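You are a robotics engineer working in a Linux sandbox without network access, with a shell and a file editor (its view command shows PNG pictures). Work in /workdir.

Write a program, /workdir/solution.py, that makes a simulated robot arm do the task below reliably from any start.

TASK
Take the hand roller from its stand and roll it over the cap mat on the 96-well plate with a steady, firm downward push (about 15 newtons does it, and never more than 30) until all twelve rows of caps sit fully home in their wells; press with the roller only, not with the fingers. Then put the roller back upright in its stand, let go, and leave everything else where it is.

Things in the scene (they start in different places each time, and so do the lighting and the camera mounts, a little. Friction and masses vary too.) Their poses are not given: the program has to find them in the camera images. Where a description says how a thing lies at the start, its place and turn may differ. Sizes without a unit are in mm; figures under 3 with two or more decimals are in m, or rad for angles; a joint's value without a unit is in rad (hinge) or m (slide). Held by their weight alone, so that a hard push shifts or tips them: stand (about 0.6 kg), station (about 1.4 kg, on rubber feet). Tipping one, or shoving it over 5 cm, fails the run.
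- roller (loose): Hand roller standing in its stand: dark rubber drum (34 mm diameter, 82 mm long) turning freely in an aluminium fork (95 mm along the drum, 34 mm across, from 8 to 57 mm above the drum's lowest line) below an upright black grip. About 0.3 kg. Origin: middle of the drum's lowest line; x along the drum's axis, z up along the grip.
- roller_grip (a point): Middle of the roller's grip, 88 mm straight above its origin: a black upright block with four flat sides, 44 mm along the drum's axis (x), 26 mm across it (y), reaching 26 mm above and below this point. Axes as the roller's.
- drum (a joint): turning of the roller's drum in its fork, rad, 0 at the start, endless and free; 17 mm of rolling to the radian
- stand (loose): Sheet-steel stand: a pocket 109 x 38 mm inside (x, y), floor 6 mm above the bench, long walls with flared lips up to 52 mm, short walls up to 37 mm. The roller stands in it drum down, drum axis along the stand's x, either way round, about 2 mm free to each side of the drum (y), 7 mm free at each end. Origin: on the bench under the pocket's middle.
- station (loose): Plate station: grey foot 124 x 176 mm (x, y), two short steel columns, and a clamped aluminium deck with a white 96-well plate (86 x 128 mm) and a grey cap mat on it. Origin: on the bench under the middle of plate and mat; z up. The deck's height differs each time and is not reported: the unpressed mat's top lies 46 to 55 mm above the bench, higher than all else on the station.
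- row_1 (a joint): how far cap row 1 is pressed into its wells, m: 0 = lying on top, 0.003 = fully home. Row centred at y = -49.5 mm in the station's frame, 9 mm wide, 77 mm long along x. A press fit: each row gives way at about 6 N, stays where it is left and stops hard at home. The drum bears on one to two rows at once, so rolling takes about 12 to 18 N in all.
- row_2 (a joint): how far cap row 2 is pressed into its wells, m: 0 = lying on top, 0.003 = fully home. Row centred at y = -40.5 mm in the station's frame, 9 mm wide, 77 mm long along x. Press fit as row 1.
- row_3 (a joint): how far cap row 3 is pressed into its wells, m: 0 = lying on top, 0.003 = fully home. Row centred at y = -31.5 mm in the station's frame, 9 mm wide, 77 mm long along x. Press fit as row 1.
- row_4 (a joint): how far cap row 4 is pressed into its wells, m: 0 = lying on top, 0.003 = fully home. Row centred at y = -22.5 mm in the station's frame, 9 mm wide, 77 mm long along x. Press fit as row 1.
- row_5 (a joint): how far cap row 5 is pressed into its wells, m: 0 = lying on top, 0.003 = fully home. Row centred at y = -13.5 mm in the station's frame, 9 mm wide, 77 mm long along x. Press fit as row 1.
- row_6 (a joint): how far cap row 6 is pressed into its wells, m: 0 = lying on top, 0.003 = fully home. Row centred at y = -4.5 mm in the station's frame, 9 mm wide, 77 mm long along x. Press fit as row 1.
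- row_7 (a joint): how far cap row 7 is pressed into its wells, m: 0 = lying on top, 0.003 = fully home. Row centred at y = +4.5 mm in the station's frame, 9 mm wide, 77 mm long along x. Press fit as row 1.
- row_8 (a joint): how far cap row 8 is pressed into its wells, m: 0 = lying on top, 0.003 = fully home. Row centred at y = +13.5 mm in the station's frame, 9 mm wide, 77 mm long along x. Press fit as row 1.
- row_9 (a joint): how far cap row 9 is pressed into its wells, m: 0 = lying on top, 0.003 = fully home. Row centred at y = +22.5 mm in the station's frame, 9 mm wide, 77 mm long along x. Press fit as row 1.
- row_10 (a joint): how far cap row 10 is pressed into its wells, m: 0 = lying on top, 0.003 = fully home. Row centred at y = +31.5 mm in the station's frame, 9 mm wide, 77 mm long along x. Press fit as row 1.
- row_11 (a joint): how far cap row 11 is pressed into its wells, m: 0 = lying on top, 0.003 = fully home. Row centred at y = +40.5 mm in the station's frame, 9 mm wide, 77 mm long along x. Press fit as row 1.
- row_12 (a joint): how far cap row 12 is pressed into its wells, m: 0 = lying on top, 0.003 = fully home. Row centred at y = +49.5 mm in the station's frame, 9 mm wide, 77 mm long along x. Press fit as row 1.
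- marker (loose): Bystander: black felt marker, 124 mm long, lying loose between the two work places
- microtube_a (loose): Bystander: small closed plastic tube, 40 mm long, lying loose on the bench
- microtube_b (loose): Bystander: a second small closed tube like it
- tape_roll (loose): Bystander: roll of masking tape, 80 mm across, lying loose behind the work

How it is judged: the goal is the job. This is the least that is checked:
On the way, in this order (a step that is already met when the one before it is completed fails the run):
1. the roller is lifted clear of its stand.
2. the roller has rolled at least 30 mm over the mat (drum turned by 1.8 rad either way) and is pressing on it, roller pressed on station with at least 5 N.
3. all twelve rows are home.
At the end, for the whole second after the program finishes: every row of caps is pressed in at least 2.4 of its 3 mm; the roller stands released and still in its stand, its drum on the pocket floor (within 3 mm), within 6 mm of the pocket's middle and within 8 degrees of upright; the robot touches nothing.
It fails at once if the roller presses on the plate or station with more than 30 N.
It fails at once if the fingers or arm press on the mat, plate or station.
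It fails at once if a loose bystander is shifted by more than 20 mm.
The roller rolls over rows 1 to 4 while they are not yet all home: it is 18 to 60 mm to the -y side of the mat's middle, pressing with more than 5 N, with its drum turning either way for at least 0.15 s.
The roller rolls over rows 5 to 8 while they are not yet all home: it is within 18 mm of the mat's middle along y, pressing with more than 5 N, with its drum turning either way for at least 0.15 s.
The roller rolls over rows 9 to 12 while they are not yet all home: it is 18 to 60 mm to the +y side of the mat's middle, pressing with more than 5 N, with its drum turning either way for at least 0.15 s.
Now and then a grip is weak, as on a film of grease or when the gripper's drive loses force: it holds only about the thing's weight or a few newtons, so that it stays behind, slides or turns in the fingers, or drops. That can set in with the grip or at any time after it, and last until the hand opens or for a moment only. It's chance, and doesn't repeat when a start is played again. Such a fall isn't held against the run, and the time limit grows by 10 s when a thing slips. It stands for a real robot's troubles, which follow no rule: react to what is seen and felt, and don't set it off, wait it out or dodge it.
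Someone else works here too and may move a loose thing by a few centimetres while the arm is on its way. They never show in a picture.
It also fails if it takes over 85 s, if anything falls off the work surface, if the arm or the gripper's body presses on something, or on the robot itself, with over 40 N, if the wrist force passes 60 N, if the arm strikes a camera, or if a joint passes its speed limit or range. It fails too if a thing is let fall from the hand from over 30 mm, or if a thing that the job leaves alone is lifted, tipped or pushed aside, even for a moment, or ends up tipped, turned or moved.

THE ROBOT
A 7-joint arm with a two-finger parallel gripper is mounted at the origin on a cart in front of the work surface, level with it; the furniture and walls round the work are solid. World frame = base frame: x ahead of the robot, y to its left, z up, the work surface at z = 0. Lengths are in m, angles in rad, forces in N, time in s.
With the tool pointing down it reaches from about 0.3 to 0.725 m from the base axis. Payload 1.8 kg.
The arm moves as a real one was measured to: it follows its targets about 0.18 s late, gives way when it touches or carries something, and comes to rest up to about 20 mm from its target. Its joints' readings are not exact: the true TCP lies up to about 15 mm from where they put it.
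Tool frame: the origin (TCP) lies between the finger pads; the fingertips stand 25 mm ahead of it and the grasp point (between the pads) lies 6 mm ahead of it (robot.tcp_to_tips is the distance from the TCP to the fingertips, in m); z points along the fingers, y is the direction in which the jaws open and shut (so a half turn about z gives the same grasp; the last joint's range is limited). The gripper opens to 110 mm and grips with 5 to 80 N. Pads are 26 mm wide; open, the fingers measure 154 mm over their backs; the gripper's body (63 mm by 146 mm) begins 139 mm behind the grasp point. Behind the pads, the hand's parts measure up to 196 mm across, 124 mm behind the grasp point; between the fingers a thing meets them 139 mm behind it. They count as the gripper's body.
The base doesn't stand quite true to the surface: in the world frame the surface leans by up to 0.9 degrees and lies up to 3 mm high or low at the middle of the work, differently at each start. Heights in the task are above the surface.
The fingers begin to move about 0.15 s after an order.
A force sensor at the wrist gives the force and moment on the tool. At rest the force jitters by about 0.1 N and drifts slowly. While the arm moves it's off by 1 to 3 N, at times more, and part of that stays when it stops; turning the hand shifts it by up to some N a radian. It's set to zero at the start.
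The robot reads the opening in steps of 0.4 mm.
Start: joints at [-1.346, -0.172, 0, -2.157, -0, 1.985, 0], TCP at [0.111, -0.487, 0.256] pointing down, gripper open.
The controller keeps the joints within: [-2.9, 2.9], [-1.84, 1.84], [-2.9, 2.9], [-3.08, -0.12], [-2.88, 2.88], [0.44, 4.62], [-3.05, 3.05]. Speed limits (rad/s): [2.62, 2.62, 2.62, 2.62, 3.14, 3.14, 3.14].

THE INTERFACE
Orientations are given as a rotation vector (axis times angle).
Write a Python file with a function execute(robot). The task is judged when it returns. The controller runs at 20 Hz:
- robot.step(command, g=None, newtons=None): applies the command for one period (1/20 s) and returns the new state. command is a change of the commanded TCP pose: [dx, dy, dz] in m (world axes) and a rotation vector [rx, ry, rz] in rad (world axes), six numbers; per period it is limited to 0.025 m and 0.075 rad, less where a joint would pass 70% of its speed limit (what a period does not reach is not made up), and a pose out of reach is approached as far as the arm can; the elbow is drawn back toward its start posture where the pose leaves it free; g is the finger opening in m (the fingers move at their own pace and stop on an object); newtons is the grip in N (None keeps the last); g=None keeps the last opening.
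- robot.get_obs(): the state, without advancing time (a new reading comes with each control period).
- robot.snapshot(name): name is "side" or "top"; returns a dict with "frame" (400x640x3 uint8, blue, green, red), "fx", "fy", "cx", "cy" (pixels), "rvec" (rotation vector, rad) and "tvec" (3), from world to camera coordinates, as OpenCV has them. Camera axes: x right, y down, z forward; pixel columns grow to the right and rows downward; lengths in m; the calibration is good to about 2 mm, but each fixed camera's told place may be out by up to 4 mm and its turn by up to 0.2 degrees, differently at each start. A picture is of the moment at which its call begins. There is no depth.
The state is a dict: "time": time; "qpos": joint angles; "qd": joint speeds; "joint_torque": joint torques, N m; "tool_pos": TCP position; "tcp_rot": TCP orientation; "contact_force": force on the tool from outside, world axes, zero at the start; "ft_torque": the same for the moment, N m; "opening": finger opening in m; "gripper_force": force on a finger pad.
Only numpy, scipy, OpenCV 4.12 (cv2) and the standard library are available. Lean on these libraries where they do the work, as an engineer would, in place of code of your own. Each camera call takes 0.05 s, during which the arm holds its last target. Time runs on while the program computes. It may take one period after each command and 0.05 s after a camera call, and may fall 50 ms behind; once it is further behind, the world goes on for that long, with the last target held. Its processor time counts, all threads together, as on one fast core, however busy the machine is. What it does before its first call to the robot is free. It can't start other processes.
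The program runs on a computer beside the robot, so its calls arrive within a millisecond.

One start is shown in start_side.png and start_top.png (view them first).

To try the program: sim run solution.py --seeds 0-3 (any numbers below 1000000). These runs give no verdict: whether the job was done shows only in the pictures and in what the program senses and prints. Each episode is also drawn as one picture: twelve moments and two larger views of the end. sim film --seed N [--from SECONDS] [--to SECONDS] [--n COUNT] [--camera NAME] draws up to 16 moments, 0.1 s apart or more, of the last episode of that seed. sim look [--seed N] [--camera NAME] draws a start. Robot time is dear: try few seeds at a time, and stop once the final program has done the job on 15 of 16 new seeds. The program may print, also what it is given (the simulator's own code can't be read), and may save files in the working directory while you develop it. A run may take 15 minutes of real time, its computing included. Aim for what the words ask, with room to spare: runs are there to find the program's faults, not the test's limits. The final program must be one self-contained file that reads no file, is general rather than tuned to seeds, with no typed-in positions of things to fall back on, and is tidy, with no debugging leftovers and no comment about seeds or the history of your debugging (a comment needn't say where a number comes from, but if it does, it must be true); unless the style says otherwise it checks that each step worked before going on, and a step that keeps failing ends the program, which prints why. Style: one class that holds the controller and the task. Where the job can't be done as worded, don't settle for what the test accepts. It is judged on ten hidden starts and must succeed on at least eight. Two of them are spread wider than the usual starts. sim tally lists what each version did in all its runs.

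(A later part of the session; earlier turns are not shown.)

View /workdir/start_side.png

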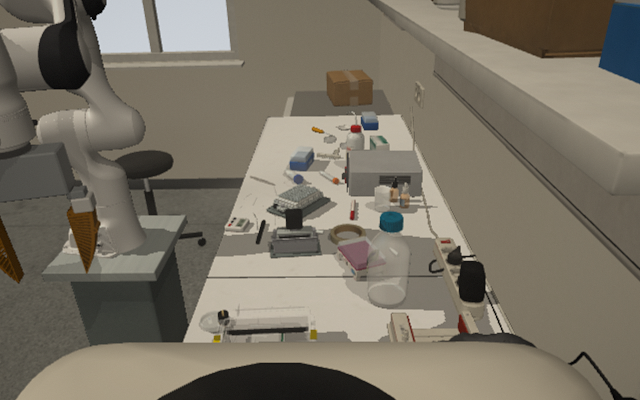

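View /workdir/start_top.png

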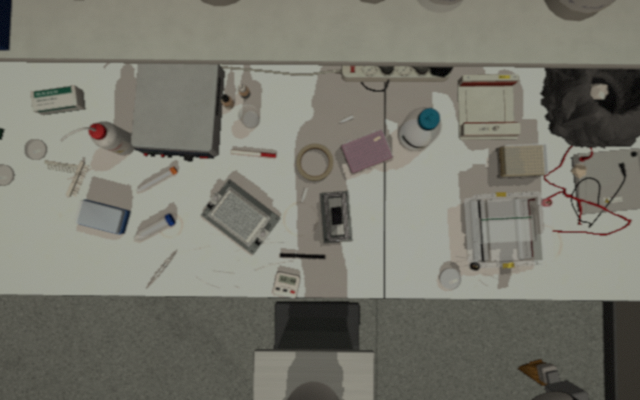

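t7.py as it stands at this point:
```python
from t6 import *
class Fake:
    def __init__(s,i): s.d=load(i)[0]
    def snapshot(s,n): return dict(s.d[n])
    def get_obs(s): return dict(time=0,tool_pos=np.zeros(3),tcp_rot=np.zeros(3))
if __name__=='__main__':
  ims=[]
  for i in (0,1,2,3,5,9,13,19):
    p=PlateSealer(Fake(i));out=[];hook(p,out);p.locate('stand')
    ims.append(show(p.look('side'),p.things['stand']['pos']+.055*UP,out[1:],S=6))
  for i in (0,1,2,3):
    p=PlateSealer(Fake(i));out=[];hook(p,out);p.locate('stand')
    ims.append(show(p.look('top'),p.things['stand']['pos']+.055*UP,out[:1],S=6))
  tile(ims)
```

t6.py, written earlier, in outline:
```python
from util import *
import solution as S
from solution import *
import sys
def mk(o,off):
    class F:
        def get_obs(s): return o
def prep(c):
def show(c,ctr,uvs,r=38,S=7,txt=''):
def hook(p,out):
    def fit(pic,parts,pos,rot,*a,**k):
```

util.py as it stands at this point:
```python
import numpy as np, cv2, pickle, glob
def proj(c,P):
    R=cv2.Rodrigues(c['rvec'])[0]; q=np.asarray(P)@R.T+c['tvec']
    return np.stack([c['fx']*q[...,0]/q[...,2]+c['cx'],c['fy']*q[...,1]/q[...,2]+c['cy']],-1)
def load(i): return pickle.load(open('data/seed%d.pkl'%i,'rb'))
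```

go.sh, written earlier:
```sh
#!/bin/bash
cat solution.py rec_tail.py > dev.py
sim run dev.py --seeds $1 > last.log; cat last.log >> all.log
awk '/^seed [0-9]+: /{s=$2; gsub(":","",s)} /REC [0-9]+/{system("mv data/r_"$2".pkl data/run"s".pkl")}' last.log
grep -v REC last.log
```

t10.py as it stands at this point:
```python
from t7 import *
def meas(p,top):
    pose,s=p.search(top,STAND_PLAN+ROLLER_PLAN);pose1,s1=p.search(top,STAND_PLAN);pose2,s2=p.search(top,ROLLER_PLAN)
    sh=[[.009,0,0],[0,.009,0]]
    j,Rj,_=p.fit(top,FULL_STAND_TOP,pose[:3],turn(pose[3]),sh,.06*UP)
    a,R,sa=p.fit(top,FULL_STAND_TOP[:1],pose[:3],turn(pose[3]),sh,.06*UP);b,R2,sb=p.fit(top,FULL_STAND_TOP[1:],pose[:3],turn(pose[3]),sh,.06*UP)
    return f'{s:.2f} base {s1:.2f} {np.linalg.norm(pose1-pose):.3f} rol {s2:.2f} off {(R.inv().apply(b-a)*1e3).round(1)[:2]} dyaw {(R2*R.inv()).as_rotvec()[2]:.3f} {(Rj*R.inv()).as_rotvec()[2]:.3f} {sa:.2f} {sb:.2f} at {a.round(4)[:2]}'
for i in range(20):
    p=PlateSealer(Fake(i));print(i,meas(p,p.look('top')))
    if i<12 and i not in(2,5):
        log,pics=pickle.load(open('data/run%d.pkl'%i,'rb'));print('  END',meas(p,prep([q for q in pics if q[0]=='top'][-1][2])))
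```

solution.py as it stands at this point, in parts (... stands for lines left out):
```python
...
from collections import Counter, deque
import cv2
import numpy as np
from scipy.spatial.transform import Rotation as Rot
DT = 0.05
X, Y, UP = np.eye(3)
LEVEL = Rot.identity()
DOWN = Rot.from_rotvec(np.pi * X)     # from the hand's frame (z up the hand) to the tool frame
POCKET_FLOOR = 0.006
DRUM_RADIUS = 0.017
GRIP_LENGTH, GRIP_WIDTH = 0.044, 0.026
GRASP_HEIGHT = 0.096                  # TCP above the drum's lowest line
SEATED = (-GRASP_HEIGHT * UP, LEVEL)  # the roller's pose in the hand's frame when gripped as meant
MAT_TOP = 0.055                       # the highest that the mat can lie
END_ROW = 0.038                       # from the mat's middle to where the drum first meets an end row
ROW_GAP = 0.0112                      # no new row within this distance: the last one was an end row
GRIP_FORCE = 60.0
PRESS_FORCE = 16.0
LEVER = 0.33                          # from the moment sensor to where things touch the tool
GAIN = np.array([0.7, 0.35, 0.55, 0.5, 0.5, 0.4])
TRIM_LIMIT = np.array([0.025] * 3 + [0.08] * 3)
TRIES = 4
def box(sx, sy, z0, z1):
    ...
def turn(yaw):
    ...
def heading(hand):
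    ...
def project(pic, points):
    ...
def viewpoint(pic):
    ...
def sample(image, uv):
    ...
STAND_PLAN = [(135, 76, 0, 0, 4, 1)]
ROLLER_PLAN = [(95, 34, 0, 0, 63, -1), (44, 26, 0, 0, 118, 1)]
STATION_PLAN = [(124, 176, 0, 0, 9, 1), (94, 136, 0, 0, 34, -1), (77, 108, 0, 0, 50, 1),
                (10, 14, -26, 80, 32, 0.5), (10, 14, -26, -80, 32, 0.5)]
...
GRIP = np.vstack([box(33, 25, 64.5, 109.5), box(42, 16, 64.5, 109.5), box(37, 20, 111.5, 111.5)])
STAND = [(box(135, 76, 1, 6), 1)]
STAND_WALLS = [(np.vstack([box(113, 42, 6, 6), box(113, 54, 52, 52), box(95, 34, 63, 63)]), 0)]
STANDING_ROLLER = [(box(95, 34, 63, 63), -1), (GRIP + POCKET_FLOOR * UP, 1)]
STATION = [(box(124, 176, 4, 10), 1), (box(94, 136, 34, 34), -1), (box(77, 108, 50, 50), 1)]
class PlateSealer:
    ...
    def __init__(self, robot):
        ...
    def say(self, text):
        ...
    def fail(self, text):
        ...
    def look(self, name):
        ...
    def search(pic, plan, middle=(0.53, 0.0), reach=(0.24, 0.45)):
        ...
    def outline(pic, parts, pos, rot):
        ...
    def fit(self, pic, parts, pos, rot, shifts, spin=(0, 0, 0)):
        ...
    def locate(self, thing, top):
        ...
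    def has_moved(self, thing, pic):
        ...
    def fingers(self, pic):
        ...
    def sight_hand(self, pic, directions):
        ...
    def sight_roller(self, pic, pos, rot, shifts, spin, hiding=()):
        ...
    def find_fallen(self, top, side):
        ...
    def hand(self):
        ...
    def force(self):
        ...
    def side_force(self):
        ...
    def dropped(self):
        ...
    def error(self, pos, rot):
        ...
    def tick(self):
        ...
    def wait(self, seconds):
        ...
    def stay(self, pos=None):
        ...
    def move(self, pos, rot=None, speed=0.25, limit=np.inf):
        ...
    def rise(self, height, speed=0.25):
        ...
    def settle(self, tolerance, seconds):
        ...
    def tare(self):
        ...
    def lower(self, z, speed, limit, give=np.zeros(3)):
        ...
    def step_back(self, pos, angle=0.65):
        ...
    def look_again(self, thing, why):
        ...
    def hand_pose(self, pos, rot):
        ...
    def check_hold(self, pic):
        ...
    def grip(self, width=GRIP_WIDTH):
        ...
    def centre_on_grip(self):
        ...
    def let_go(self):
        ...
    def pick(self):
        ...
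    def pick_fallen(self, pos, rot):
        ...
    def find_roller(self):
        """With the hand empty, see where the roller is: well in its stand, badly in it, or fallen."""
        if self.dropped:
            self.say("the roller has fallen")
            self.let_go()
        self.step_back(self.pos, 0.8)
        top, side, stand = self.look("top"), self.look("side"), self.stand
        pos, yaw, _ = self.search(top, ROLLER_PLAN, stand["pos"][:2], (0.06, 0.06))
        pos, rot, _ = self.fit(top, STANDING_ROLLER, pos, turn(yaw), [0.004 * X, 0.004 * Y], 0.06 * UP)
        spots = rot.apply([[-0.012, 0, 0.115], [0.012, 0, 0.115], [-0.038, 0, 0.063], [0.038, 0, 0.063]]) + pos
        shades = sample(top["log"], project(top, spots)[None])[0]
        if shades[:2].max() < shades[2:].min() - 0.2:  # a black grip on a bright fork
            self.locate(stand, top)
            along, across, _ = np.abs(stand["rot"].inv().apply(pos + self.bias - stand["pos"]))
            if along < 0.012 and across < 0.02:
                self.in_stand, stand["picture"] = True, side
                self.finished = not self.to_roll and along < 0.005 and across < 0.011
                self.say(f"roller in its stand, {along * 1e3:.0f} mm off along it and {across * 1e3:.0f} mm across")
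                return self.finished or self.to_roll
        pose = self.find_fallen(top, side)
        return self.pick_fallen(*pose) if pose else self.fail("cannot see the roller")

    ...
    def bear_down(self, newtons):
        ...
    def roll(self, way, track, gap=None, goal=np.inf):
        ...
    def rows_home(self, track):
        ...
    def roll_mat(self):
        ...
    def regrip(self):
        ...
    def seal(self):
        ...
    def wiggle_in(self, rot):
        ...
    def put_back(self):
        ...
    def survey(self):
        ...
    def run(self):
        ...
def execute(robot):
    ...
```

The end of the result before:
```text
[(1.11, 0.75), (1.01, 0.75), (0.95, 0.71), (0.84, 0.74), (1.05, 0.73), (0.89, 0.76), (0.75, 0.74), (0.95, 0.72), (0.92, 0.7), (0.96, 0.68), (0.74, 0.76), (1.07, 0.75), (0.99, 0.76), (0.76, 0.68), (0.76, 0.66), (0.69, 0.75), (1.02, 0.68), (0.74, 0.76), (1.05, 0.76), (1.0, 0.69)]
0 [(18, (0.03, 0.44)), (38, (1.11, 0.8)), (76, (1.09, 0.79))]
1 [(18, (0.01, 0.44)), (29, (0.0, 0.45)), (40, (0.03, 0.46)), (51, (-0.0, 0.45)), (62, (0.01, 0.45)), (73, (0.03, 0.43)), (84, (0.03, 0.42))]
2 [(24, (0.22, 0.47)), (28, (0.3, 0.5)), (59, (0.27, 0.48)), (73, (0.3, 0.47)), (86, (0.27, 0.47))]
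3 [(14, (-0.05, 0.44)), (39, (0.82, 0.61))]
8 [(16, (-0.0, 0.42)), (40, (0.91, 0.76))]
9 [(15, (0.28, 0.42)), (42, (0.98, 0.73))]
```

```bash
cd /workdir; sed -i 's/shades\[2:\].min() - 0.2:/shades[2:].min() - 0.48:/' solution.py; cat > t14.py <<'E'
from t7 import *
def m(p,top):
    r=[]
    for lean in (0.0, 0.55, 0.95):
        c, s = np.cos(lean), np.sin(lean)
        r.append(round(float(p.search(top,[(82, 34, 0, 0, 25, 1), (42, 47 * c + 25 * s, 0, -71 * c, 25 + 71 * s, 1)])[2]),2))
    return r
p=PlateSealer(Fake(0));print([max(m(p,PlateSealer(Fake(i)).look('top'))) for i in range(20)])
for s in(0,1):
    log,pics=pickle.load(open('data/run%d.pkl'%s,'rb'));print(s,[(round(q[1]['time']),m(p,prep(q[2]))) for q in pics if q[0]=='top'])
E
python3 t14.py; ./go.sh 1-2 inj_b.py; ./go.sh 3-4 inj_m.py
```

```text
[0.66, 0.67, 0.64, 0.62, 0.67, 0.68, 0.61, 0.67, 0.67, 0.69, 0.67, 0.71, 0.74, 0.75, 0.66, 0.61, 0.71, 0.65, 0.64, 0.64]
0 [(0, [0.58, 0.65, 0.66]), (18, [0.89, 0.92, 0.73]), (38, [0.58, 0.66, 0.66]), (76, [0.65, 0.7, 0.67])]
1 [(0, [0.56, 0.64, 0.67]), (18, [0.9, 0.84, 0.7]), (29, [0.76, 0.65, 0.61]), (40, [0.9, 0.84, 0.7]), (51, [0.9, 0.83, 0.7]), (62, [0.9, 0.84, 0.7]), (73, [0.71, 0.66, 0.67]), (84, [0.75, 0.73, 0.69])]
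seed 1: ran (84.81 s, 0.56 s of it while the program computed)
  peaks (forces smoothed over 0.04 s; joint_speed as a share of its limit): {'wrist_N': 15.92, 'joint_speed': 0.56}
    [  0.0 s]   . locate: [ 488.5 -258.4    0. ] -0.080
    [  0.0 s]   . locate: [572.2 215.8  -5.5] 0.061
    [ 10.1 s]   . check_hold: True [-1.2  0.   1.1] tilt 0.00 off [-1.6 14.4 -9.5] sc 0.85
    [ 10.1 s] roller lifted
    [ 14.4 s] the roller has fallen
    [ 17.9 s]   . find_fallen: [ 502.7 -102.    13.6] x [0.96 0.27 0.  ] z [ 0.27 -0.96 -0.05]
    [ 30.7 s] the stand has been moved
    [ 32.7 s]   . locate: [ 497.7 -262.8   -5.5] -0.107
    [ 36.4 s]   . check_hold: False [-81.5  -1.7  29.8] tilt 1.83 off [ -5.6  14.9 -11. ] sc 0.84
    [ 41.3 s]   . wiggle_in: True
    [ 47.4 s]   . locate: [ 498.2 -267.2   -5.5] -0.116
    [ 47.4 s] roller in its stand, 3 mm off along it and 0 mm across
    [ 56.6 s]   . check_hold: True [ 3.7 -0.  -2.3] tilt 0.00 off [-1.8 14.3 -8.8] sc 0.77
    [ 56.6 s] roller lifted
    [ 59.0 s]   . check_hold: True [ 1.  -0.  -1.9] tilt 0.00 off [ -4.1  14.2 -11.1] sc 0.86
    [ 65.7 s]   . roll: 1 True at 55.5 ends [44.2 18. ] depth 3.7
    [ 70.2 s]   . roll: -1 True at -45.3 ends [44.2 32.2] depth 3.9
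    [ 71.0 s]   . roll: 1 True at -26.2 ends [44.2 32.2] depth 3.9
    [ 71.7 s] all twelve rows are home
    [ 71.7 s]   . check_hold: True [ 2.1 -0.  -2.4] tilt 0.00 off [ -4.1  14.2 -11.1] sc 0.87
    [ 72.4 s]   . check_hold: True [ 2.4 -0.  -1.8] tilt 0.00 off [ -4.1  14.2 -12. ] sc 0.86
    [ 75.4 s]   . check_hold: True [ 3.5 -0.  -2.1] tilt 0.00 off [-1.6 14.4 -9.5] sc 0.81
    [ 83.3 s]   . locate: [ 498.1 -267.4   -5.5] -0.115
    [ 83.3 s] roller in its stand, 1 mm off along it and 1 mm across
    [ 83.3 s] done
seed 2: ran (83.99 s, 0.54 s of it while the program computed)
  peaks (forces smoothed over 0.04 s; joint_speed as a share of its limit): {'wrist_N': 16.57, 'joint_speed': 0.54}; upsets: ['station was moved 19 mm at 22.3 s']
    [  0.0 s]   . locate: [489.5 217.6   0. ] -0.396
    [  0.0 s]   . locate: [ 506.7 -132.     4.3] -0.088
    [ 11.1 s]   . check_hold: True [ 2.1  0.  -0.3] tilt 0.00 off [-7.9  1.7 -0. ] sc 0.87
    [ 11.1 s] roller lifted
    [ 15.4 s] the roller has fallen
    [ 18.9 s]   . find_fallen: [492.2  75.5  17.2] x [ 0.91 -0.42  0.  ] z [-0.42 -0.91  0.03]
    [ 33.8 s]   . check_hold: False [65.1  2.6 28.6] tilt 1.80 off [-4.8  0.3 -0.3] sc 0.68
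    [ 38.1 s]   . wiggle_in: True
    [ 43.4 s]   . locate: [486.2 219.9   4.3] -0.361
    [ 43.4 s] roller in its stand, 1 mm off along it and 2 mm across
    [ 52.8 s]   . check_hold: True [ 4.  -0.   0.8] tilt 0.00 off [-8.2  1.8 -0.4] sc 0.85
    [ 52.8 s] roller lifted
    [ 54.9 s] the station has been moved
    [ 56.9 s]   . locate: [ 523.3 -140.9    4.3] -0.085
    [ 59.1 s]   . check_hold: True [4.8 0.  1.1] tilt 0.00 off [-4.   1.4  1.7] sc 0.86
    [ 64.8 s]   . roll: 1 True at 43.2 ends [31.1 18. ] depth 2.8
    [ 69.5 s]   . roll: -1 True at -57.7 ends [31.1 45. ] depth 3.8
    [ 70.4 s]   . roll: 1 True at -38.1 ends [31.1 45. ] depth 3.6
    [ 71.1 s] all twelve rows are home
    [ 71.1 s]   . check_hold: True [5.1 0.  0.9] tilt 0.00 off [-3.9  1.4  2.4] sc 0.85
    [ 71.8 s]   . check_hold: True [4.1 0.  1.4] tilt 0.00 off [-3.9  1.4  2.4] sc 0.85
    [ 74.8 s]   . check_hold: True [ 4.2 -0.   0.6] tilt 0.00 off [-8.8  2.  -0.1] sc 0.86
    [ 82.5 s]   . locate: [486.4 219.9   4.3] -0.362
    [ 82.5 s] roller in its stand, 1 mm off along it and 3 mm across
    [ 82.5 s] done
2 run
seed 3: stopped at 85.00 s: out of time (85.0 s, 0.47 s of it while the program computed)
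  peaks (forces smoothed over 0.04 s; joint_speed as a share of its limit): {'wrist_N': 16.1, 'joint_speed': 0.5}; upsets: ['station was moved 25 mm at 4.1 s']
    [  0.0 s]   . locate: [ 418.9 -161.1    0. ] -0.301
    [  0.0 s]   . locate: [552.3 160.   -6.6] -0.059
    [  3.0 s] the stand has been moved
    [  4.9 s]   . locate: [ 420.3 -161.    -6.6] -0.302
    [ 14.3 s]   . check_hold: True [ 3.5 -0.   0.4] tilt 0.00 off [-1.1  1.9 -3.4] sc 0.81
    [ 14.3 s] roller lifted
    [ 18.9 s] the roller has fallen
    [ 22.5 s]   . find_fallen: [ 507.2 -104.2   16.6] x [-0.98  0.2   0.  ] z [ 0.2   0.98 -0.08]
    [ 37.5 s]   . check_hold: False [-76.3  -3.9  30.9] tilt 1.84 off [-6.8  3.7 -6.6] sc 0.84
    [ 42.6 s]   . wiggle_in: True
    [ 48.1 s]   . locate: [ 419.9 -161.    -6.6] -0.308
    [ 48.1 s] roller in its stand, 4 mm off along it and 10 mm across
    [ 57.5 s]   . check_hold: True [ 7.7 -0.  -2. ] tilt 0.00 off [-1.7  5.2 -4.7] sc 0.81
    [ 57.5 s] roller lifted
    [ 59.6 s] the station has been moved
    [ 61.6 s]   . locate: [539.9 181.3  -6.6] -0.056
    [ 63.7 s]   . check_hold: True [ 5.  -0.  -0.4] tilt 0.00 off [-4.6  5.3 -9.7] sc 0.84
    [ 70.6 s]   . roll: 1 True at 56.3 ends [44.9 18. ] depth 1.4
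    [ 75.1 s]   . roll: -1 True at -43.7 ends [44.9 32.3] depth 2.3
    [ 75.8 s]   . roll: 1 True at -25.4 ends [44.9 32.3] depth 2.2
    [ 76.5 s] all twelve rows are home
    [ 76.5 s]   . check_hold: True [ 5.5 -0.  -0.5] tilt 0.00 off [-4.6  5.3 -9.7] sc 0.80
    [ 77.2 s]   . check_hold: True [ 6.  -0.  -1.7] tilt 0.00 off [-4.6  5.3 -8.8] sc 0.84
    [ 79.9 s]   . check_hold: True [ 6.7 -0.  -0.9] tilt 0.00 off [-1.1  1.9 -3.4] sc 0.82
    [ 83.9 s]   . wiggle_in: True
seed 4: ran (63.51 s, 1.21 s of it while the program computed)
  peaks (forces smoothed over 0.04 s; joint_speed as a share of its limit): {'wrist_N': 4.17, 'joint_speed': 0.59}
    [  0.0 s]   . locate: [607.4 182.2   0. ] -0.302
    [  0.0 s]   . locate: [ 527.3 -259.7    1.2] -0.205
    [ 10.7 s]   . check_hold: True [ 2.7 -0.   0.9] tilt 0.00 off [-10.1   0.9  -0.8] sc 0.82
    [ 10.7 s] roller lifted
    [ 15.6 s] the roller has fallen
    [ 19.2 s]   . find_fallen: [ 541.9 -306.8   76.8] x [ 0.99 -0.16  0.  ] z [-0.14 -0.87  0.47]
    [ 28.5 s] missed the fallen roller
    [ 30.8 s]   . find_fallen: [ 541.7 -307.3   75.3] x [ 0.99 -0.16  0.  ] z [-0.14 -0.86  0.48]
    [ 39.8 s] missed the fallen roller
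    [ 42.1 s]   . find_fallen: [ 542.  -306.5   77.9] x [ 0.99 -0.17  0.  ] z [-0.15 -0.87  0.47]
    [ 51.0 s] missed the fallen roller
    [ 53.3 s]   . find_fallen: [ 542.1 -307.2   76. ] x [ 0.99 -0.17 -0.  ] z [-0.15 -0.86  0.48]
    [ 62.2 s] missed the fallen roller
    [ 62.2 s] giving up: the step find_roller keeps failing
2 run
```

```bash
cd /workdir; python3 - <<'E'
from t6 import *
ims=[]
log,pics=pickle.load(open('data/run4.pkl','rb'))
for n,o,c,fn,st,off in pics:
    if 15<o['time']<29:
        out=[]
        if fn=='find_roller':
            p=mk(o,off);p.bias=st['bias'];top,side=[prep(q[2]) for q in pics if q[3]=='find_roller'][:2];hook(p,out);print(p.find_fallen(top,side));out=[u for k,u in enumerate(out) if k%4==(3 if n=='top' else 2)]
        ims.append(show(c,np.array([.54,-.31,.08]),out,r=56,S=4,txt='%.1f %s'%(o['time'],fn)))
log,pics=pickle.load(open('data/run3.pkl','rb'))
for n,o,c,fn,st,off in pics[1:3]: ims.append(show(c,np.array([.42,-.16,.05]),[],r=56,S=4))
for n,o,c,fn,st,off in [q for q in pics if q[3]=='find_roller'][:2]: ims.append(show(c,np.array([.5,0,.05]),[],r=112,S=2))
tile(ims)
log,pics=pickle.load(open('data/run4.pkl','rb'))
for l in log:
    if 24.5<l['time']<27.5 and int(l['time']*20)%3==0: print(round(l['time'],2),l['st'][1:3],(l['tool_pos']*1e3).round(),(l['ref']*1e3).round(),l['contact_force'].round(1),round(l['opening'],3),l['qpos'].round(2))
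E
```

View /workdir/pics/z.png

```text
(array([ 0.54188132, -0.30680508,  0.0767512 ]), Rotation.from_matrix(array([[ 0.98658613,  0.07714204, -0.1438642 ],
                            [-0.16324155,  0.46622483, -0.8694749 ],
                            [ 0.        ,  0.88129649,  0.47256374]])))
(array([ 0.54188132, -0.30680508,  0.0767512 ]), Rotation.from_matrix(array([[ 0.98658613,  0.07714204, -0.1438642 ],
                            [-0.16324155,  0.46622483, -0.8694749 ],
                            [ 0.        ,  0.88129649,  0.47256374]])))
24.64 ['move', 'pick_fallen'] [ 530. -393.  161.] [ 530. -393.  156.] [0.1 0.4 0.2] 0.085 [-0.84  0.68  0.05 -1.24  0.34  1.63  0.86]
24.79 ['move', 'pick_fallen'] [ 528. -392.  158.] [ 531. -393.  152.] [0.3 0.2 0.3] 0.085 [-0.85  0.68  0.05 -1.25  0.33  1.63  0.86]
24.94 ['move', 'pick_fallen'] [ 529. -391.  154.] [ 531. -393.  147.] [-0.1 -0.4 -0.3] 0.085 [-0.85  0.68  0.06 -1.26  0.33  1.64  0.86]
25.09 ['move', 'pick_fallen'] [ 530. -391.  151.] [ 531. -393.  143.] [ 0.5 -0.2  0.1] 0.085 [-0.85  0.68  0.06 -1.26  0.33  1.65  0.86]
25.24 ['move', 'pick_fallen'] [ 530. -391.  146.] [ 531. -393.  141.] [0.1 0.6 0.2] 0.085 [-0.85  0.68  0.07 -1.27  0.32  1.66  0.86]
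25.39 ['settle', 'pick_fallen'] [ 530. -391.  141.] [ 531. -393.  140.] [ 0.1  0.5 -0.2] 0.085 [-0.86  0.69  0.07 -1.27  0.32  1.67  0.86]
25.54 ['settle', 'pick_fallen'] [ 530. -392.  139.] [ 531. -393.  140.] [ 0.3 -0.2 -0.4] 0.085 [-0.86  0.69  0.08 -1.27  0.32  1.67  0.86]
25.69 ['settle', 'pick_fallen'] [ 530. -391.  139.] [ 531. -393.  140.] [0.4 0.1 0.2] 0.085 [-0.87  0.69  0.08 -1.27  0.32  1.67  0.86]
25.84 ['settle', 'pick_fallen'] [ 530. -391.  139.] [ 531. -393.  140.] [ 0.4  0.1 -0.1] 0.085 [-0.87  0.69  0.09 -1.27  0.32  1.67  0.86]
25.99 ['grip', 'pick_fallen'] [ 530. -391.  139.] [ 531. -393.  140.] [0.2 0.4 0.3] 0.085 [-0.87  0.69  0.09 -1.27  0.31  1.67  0.86]
26.14 ['grip', 'pick_fallen'] [ 530. -392.  139.] [ 531. -393.  140.] [0.5 0.7 0.2] 0.083 [-0.87  0.69  0.09 -1.27  0.31  1.67  0.86]
26.29 ['grip', 'pick_fallen'] [ 530. -392.  140.] [ 531. -393.  140.] [ 0.3  0.4 -0.2] 0.075 [-0.87  0.69  0.1  -1.27  0.31  1.67  0.86]
26.44 ['grip', 'pick_fallen'] [ 530. -392.  140.] [ 531. -393.  140.] [ 0.1  0.3 -0.1] 0.066 [-0.88  0.69  0.1  -1.27  0.31  1.67  0.87]
26.59 ['grip', 'pick_fallen'] [ 530. -392.  141.] [ 531. -393.  140.] [ 0.2  0.3 -0.1] 0.056 [-0.88  0.69  0.1  -1.27  0.31  1.67  0.87]
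26.74 ['grip', 'pick_fallen'] [ 530. -392.  141.] [ 531. -393.  140.] [ 0.1  0.4 -0.2] 0.048 [-0.88  0.69  0.1  -1.26  0.3   1.67  0.87]
26.89 ['wait', 'grip'] [ 530. -392.  141.] [ 531. -393.  140.] [-0.3  0.7  0. ] 0.039 [-0.88  0.69  0.11 -1.26  0.3   1.67  0.87]
27.04 ['wait', 'grip'] [ 530. -392.  141.] [ 531. -393.  140.] [-0.2  0.5 -0.1] 0.008 [-0.88  0.69  0.11 -1.26  0.3   1.67  0.87]
27.19 ['wait', 'let_go'] [ 531. -392.  141.] [ 531. -393.  140.] [0.  0.9 0.2] 0.005 [-0.88  0.7   0.11 -1.26  0.3   1.67  0.87]
27.34 ['wait', 'let_go'] [ 531. -393.  140.] [ 531. -393.  140.] [0.3 0.5 0.2] 0.042 [-0.88  0.7   0.11 -1.26  0.3   1.67  0.87]
27.49 ['wait', 'let_go'] [ 531. -393.  140.] [ 531. -393.  140.] [0.2 0.4 0.3] 0.048 [-0.89  0.7   0.11 -1.26  0.3   1.67  0.87]
```

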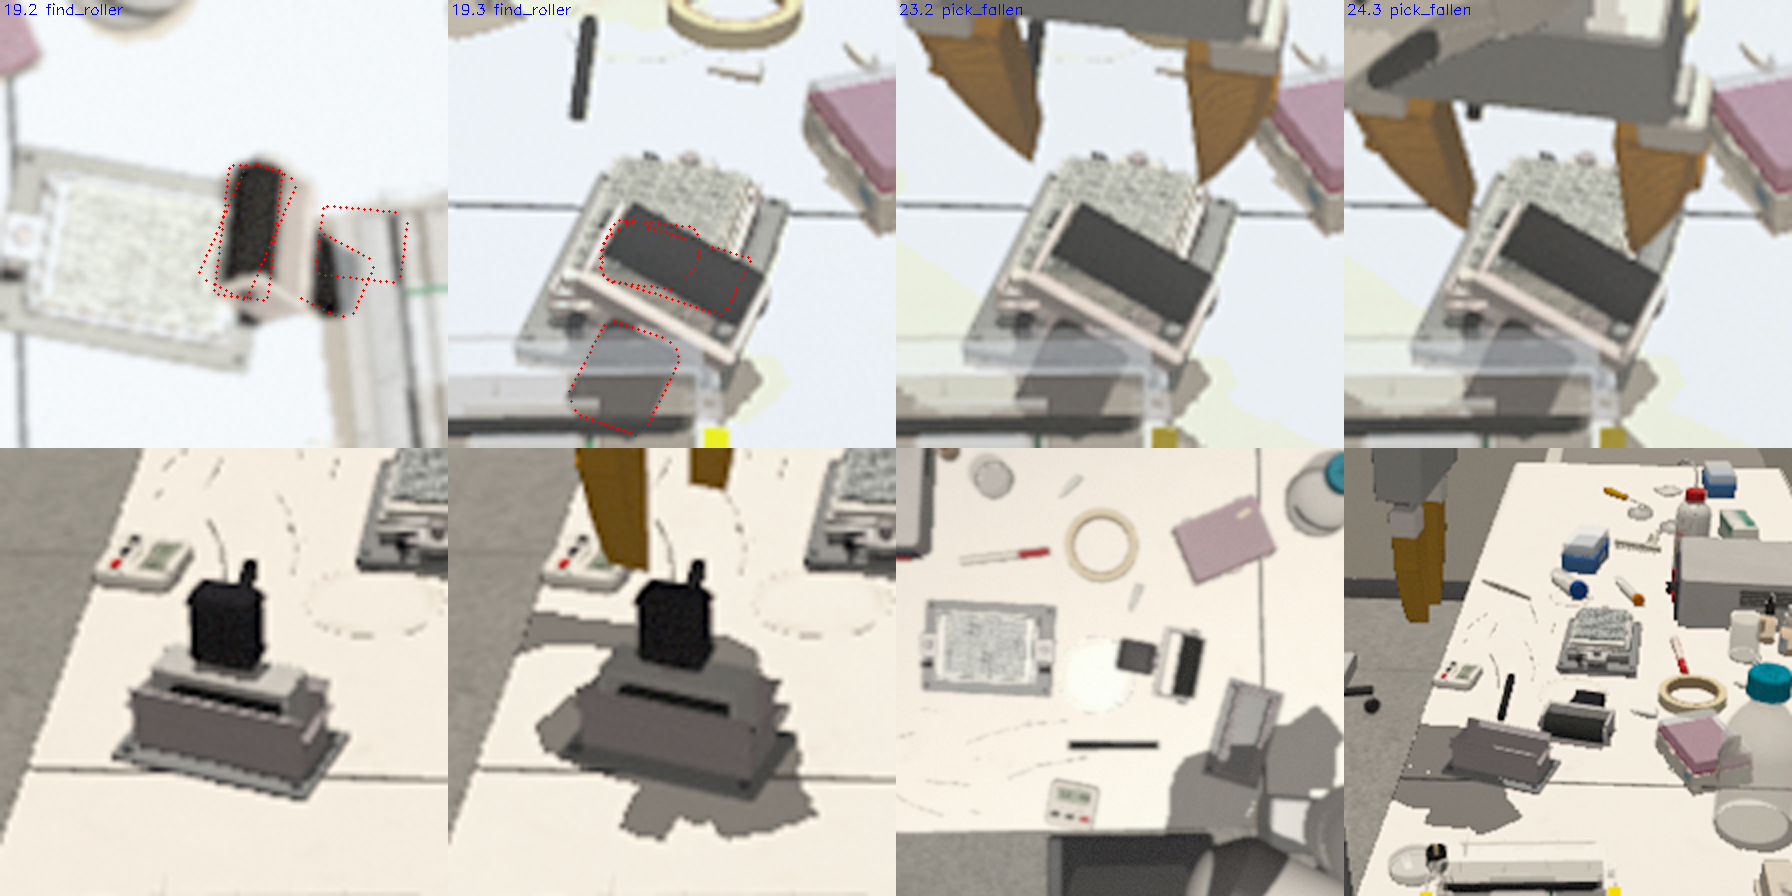

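```bash
cd /workdir; cat > t15.py <<'E'
from t6 import *
def test(a,b,shape,pos,rot,mode,eps):
    mask=np.zeros_like(a['log'])
    for c,_ in shape: cv2.fillConvexPoly(mask,cv2.convexHull(np.rint(project(a,rot.apply(c)+pos)).astype(np.int32)),1)
    mask=cv2.dilate(mask,np.ones((3,3)))
    u,v,w,h=cv2.boundingRect(mask.astype(np.uint8));E=[];r=24
    for im in(a['log'],b['log']):
        gy,gx=np.gradient(cv2.GaussianBlur(im,(0,0),.6));n=np.hypot(gx,gy)+eps;gx=gx/n;gy=gy/n
        E.append(np.dstack([[gx,gy],[gx*gx-gy*gy,2*gx*gy],[gx,gy,gx*gx-gy*gy,2*gx*gy]][mode]))
    m=cv2.matchTemplate(np.pad(E[1],((r,r),(r,r),(0,0)))[v:v+h+2*r,u:u+w+2*r],(E[0]*mask[...,None])[v:v+h,u:u+w],cv2.TM_CCORR_NORMED)
    z=m[r-1:r+2,r-1:r+2].max();m[r-1:r+2,r-1:r+2]=0;return round(float(z/m.max()),2)
for s in range(12):
    log,pics=pickle.load(open('data/run%d.pkl'%s,'rb'));a=prep(pics[1][2])
    for fn,nm,shape in(('pick','stand',STAND+STAND_WALLS+STANDING_ROLLER[1:]),('seal','station',STATION)):
        q=[q for q in pics if q[3]==fn and q[0]=='side']
        if q: print(s,nm,[test(a,prep(q[0][2]),shape,*q[0][4][nm],m,e) for m in range(3) for e in(.01,.03)])
E
python3 t15.py
```

```text
0 stand [1.46, 1.45, 1.9, 1.98, 1.63, 1.62]
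0 station [1.74, 1.71, 1.61, 1.69, 1.82, 1.8]
1 stand [1.48, 1.46, 1.6, 1.56, 1.53, 1.5]
1 station [2.0, 2.0, 2.29, 2.27, 2.16, 2.1]
2 stand [1.49, 1.48, 2.02, 2.11, 1.72, 1.7]
2 station [0.18, 0.16, 0.38, 0.34, 0.23, 0.18]
3 stand [1.23, 1.28, 1.4, 1.48, 1.35, 1.41]
3 station [-0.04, -0.03, 0.5, 0.47, 0.18, 0.13]
4 stand [1.61, 1.59, 1.84, 1.93, 1.79, 1.78]
5 stand [1.55, 1.54, 1.85, 1.85, 1.67, 1.65]
5 station [2.67, 2.46, 2.2, 2.16, 2.47, 2.37]
6 stand [1.49, 1.48, 1.91, 1.93, 1.71, 1.68]
6 station [2.77, 2.55, 2.07, 2.0, 2.42, 2.32]
7 stand [1.44, 1.41, 1.6, 1.63, 1.52, 1.5]
7 station [2.37, 2.24, 1.73, 1.83, 2.07, 2.07]
8 stand [1.44, 1.44, 1.77, 1.85, 1.57, 1.57]
8 station [-0.05, -0.06, 0.51, 0.48, 0.2, 0.14]
9 stand [1.46, 1.41, 1.74, 1.71, 1.57, 1.51]
9 station [0.48, 0.46, 0.35, 0.36, 0.42, 0.42]
10 stand [1.56, 1.5, 1.77, 1.81, 1.66, 1.61]
10 station [2.32, 2.08, 2.01, 2.0, 2.22, 2.07]
11 stand [1.54, 1.51, 1.95, 1.99, 1.69, 1.66]
11 station [2.09, 1.84, 2.11, 1.97, 2.13, 1.9]
```

```bash
cd /workdir; sim film --seed 3 --from 42.5 --to 47 --n 12; python3 - <<'E'
from util import *
from scipy.spatial.transform import Rotation as Rot
for s in(3,0,6):
  log,pics=pickle.load(open('data/run%d.pkl'%s,'rb'));p,R=pics[2][4]['stand']
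  k=[i for i,l in enumerate(log) if 'let_go' in l['st'] and 'put_back' in l['st']][0]
  for l in log[k-24:k+20:3]:
    print(s,round(l['time'],2),l['st'][1:3],(R.inv().apply(l['tool_pos']-p)*1e3).round(1),R.inv().apply(l['contact_force']).round(1),(R.inv().apply(l['ft_torque'])/.33).round(2),round(l['opening'],3),(R.inv()*Rot.from_rotvec(l['tcp_rot'])*Rot.from_rotvec([np.pi,0,0])).as_rotvec().round(3))
E
```

```text
picture: /workdir/pics/part_2_3.png
3 43.57 ['lower', 'put_back'] [ 15.1  24.8 114.1] [ 0.2  0.4 -3.5] [ 9.2  -0.25  0.04] 0.041 [-0.848 -0.834 -1.376]
3 43.72 ['lower', 'put_back'] [ 16.4  24.9 114.2] [-0.4 -0.3 -3.2] [ 8.92 -0.25  0.13] 0.041 [-0.847 -0.835 -1.379]
3 43.87 ['lower', 'put_back'] [ 16.7  25.2 114. ] [-0.3 -0.3 -3.2] [ 8.95 -0.24  0.09] 0.041 [-0.845 -0.836 -1.381]
3 44.02 ['lower', 'put_back'] [ 16.4  25.9 112. ] [-0.  -0.1 -3.2] [ 8.94 -0.21  0.13] 0.041 [-0.844 -0.836 -1.382]
3 44.17 ['lower', 'put_back'] [ 16.   25.9 109.3] [-0.   0.3 -1.1] [ 6.78 -0.52  0.2 ] 0.041 [-0.845 -0.838 -1.381]
3 44.32 ['lower', 'put_back'] [ 15.9  25.6 109.3] [-0.4  0.2 -1.4] [ 7.55 -0.02 -0.31] 0.041 [-0.846 -0.841 -1.382]
3 44.47 ['lower', 'put_back'] [ 15.8  25.5 109. ] [-0.5  0.3 -0.2] [ 6.41 -0.2  -0.23] 0.041 [-0.847 -0.842 -1.382]
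3 44.62 ['wait', 'put_back'] [ 15.7  25.6 108.8] [-1.4  0.7  1.1] [ 5.15  0.26 -0.94] 0.041 [-0.848 -0.844 -1.381]
3 44.77 ['wait', 'let_go'] [ 15.7  25.4 109.1] [-0.6  0.6 -0.8] [ 7.3   0.03 -0.38] 0.041 [-0.848 -0.845 -1.383]
3 44.92 ['wait', 'let_go'] [ 15.8  25.3 109.1] [-0.   0.  -0.3] [ 6.27 -0.13  0.06] 0.051 [-0.848 -0.844 -1.384]
3 45.07 ['wait', 'let_go'] [ 16.2  24.1 109.7] [-0.1 -0.4 -0.3] [ 6.28 -0.13  0.06] 0.08 [-0.849 -0.845 -1.387]
3 45.22 ['wait', 'let_go'] [ 16.5  24.  109.6] [ 0.2 -0.5 -0.6] [ 6.3  -0.19  0.11] 0.081 [-0.848 -0.846 -1.387]
3 45.37 ['move', 'let_go'] [ 16.8  24.8 109.5] [ 0.1  0.1 -0.6] [ 6.27 -0.15  0.05] 0.081 [-0.846 -0.846 -1.386]
3 45.52 ['move', 'let_go'] [ 17.4  26.8 110.1] [-0.3 -0.3 -0.8] [ 6.39 -0.06 -0.  ] 0.081 [-0.842 -0.847 -1.385]
3 45.67 ['move', 'let_go'] [ 19.6  33.  116.6] [ 0.2 -1.5 -0.6] [ 6.76 -0.11  0.13] 0.081 [-0.832 -0.846 -1.387]
0 33.35 ['lower', 'put_back'] [  5.1 -14.8 121.4] [ 0.3 -1.7 -3.3] [-5.44  0.09  0.01] 0.042 [ 0.4   -0.4    1.533]
0 33.5 ['lower', 'put_back'] [  4.9 -15.  117.7] [-0.7 -0.4 -3.6] [-5.47  0.19  0.04] 0.042 [ 0.4   -0.399  1.533]
0 33.65 ['lower', 'put_back'] [  5.  -15.1 115.7] [-0.2 -1.1 -3.7] [-5.47  0.18  0.09] 0.042 [ 0.401 -0.399  1.534]
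0 33.8 ['lower', 'put_back'] [  5.3 -15.1 114.9] [-0.2 -1.2 -3.4] [-5.43  0.15  0.05] 0.042 [ 0.4   -0.4    1.534]
0 33.95 ['lower', 'put_back'] [  5.5 -15.1 113.8] [-0.7 -1.4 -2.9] [-5.45  0.2   0.05] 0.042 [ 0.399 -0.401  1.534]
0 34.1 ['lower', 'put_back'] [  5.5 -15.2 113.2] [-1.4 -1.5 -0.9] [-4.45  1.33  0.51] 0.042 [ 0.4   -0.402  1.532]
0 34.25 ['lower', 'put_back'] [  5.4 -15.3 113.1] [-1.4 -1.6  0.2] [-3.91  1.21  0.47] 0.042 [ 0.401 -0.404  1.532]
0 34.4 ['wait', 'put_back'] [  5.5 -15.4 113. ] [-1.7 -1.8  1.4] [-3.22  1.91  0.8 ] 0.042 [ 0.402 -0.406  1.532]
0 34.55 ['wait', 'let_go'] [  5.4 -15.2 113.1] [-1.6 -2.4  0.5] [-4.89  1.57  0.47] 0.042 [ 0.402 -0.406  1.532]
0 34.7 ['wait', 'let_go'] [  5.5 -15.  113.1] [-0.9 -1.4  0.2] [-3.72  0.26  0.13] 0.051 [ 0.402 -0.406  1.532]
0 34.85 ['wait', 'let_go'] [  5.8 -13.3 113.2] [-0.4 -0.6 -0.1] [-3.66  0.22  0.06] 0.08 [ 0.401 -0.407  1.535]
0 35.0 ['wait', 'let_go'] [  5.7 -12.4 113.3] [-0.4 -1.  -0.6] [-3.61  0.17  0.04] 0.081 [ 0.401 -0.408  1.537]
0 35.15 ['move', 'let_go'] [  6.  -13.4 113.3] [-0.4 -1.6 -0.8] [-3.76  0.23  0.12] 0.082 [ 0.401 -0.408  1.535]
0 35.3 ['move', 'let_go'] [  8. -15. 115.] [-2.1 -0.9  0.1] [-3.8   0.36  0.13] 0.082 [ 0.398 -0.411  1.533]
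0 35.45 ['move', 'let_go'] [ 12.4 -17.5 124.5] [-1.3 -1.6 -1.5] [-3.9   0.23 -0.01] 0.082 [ 0.388 -0.419  1.534]
6 32.45 ['lower', 'put_back'] [  4.3  -0.9 114.1] [-0.6  0.6 -2.2] [ 0.56 -0.03 -0.03] 0.024 [-0.     0.     0.013]
6 32.6 ['lower', 'put_back'] [  4.6  -0.8 109.8] [-1.1  0.4 -2.9] [ 0.55  0.03 -0.01] 0.024 [-0.     0.     0.013]
6 32.75 ['lower', 'put_back'] [  4.   -0.7 106.4] [-0.9  0.2 -3.1] [0.58 0.06 0.03] 0.024 [-0.001  0.001  0.014]
6 32.9 ['lower', 'put_back'] [  3.9  -0.7 104.9] [-0.6  0.9 -3.1] [ 0.7   0.05 -0.09] 0.024 [-0.002  0.001  0.015]
6 33.05 ['lower', 'put_back'] [  4.4  -0.7 104.4] [-0.6  0.5 -2.9] [ 0.6   0.03 -0.08] 0.024 [-0.002 -0.     0.014]
6 33.2 ['lower', 'put_back'] [  4.7  -0.6 103.1] [-1.1  0.5 -2.7] [ 0.61  0.07 -0.06] 0.024 [-0.002 -0.001  0.014]
6 33.35 ['lower', 'put_back'] [  4.7  -0.5 102.2] [-1.3 -0.4  0.7] [-0.14  1.08 -0.05] 0.024 [-0.002 -0.002  0.015]
6 33.5 ['wait', 'put_back'] [  4.7  -0.4 102.2] [-1.4 -0.2  2.1] [ 0.01  1.31 -0.07] 0.024 [-0.002 -0.002  0.015]
6 33.65 ['wait', 'let_go'] [  4.7  -0.4 102.2] [-1.5 -0.2  2.4] [ 0.11  1.39 -0.11] 0.024 [-0.003 -0.002  0.015]
6 33.8 ['wait', 'let_go'] [  5.1  -0.4 102.3] [-0.5  0.3  0.4] [ 0.31  0.14 -0.06] 0.033 [-0.002 -0.003  0.015]
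6 33.95 ['wait', 'let_go'] [  6.   -1.2 102.3] [-0.5 -0.3  0.8] [ 0.1   0.13 -0.02] 0.062 [-0.002 -0.004  0.015]
6 34.1 ['wait', 'let_go'] [  6.1  -1.3 102.3] [-0.3 -0.3  0.7] [ 0.15  0.08 -0.04] 0.064 [-0.002 -0.004  0.015]
6 34.25 ['move', 'let_go'] [  5.5  -0.6 102.3] [-0.  -0.3 -0.2] [ 0.2   0.03 -0.04] 0.064 [-0.001 -0.003  0.015]
6 34.4 ['move', 'let_go'] [  6.    0.5 103.5] [-0.2  0.1 -0.6] [ 0.15  0.2  -0.02] 0.064 [ 0.    -0.005  0.015]
6 34.55 ['move', 'let_go'] [  9.5   3.  113.7] [-0.3  1.3 -1.9] [ 0.28  0.01 -0.09] 0.064 [ 0.007 -0.013  0.014]
```

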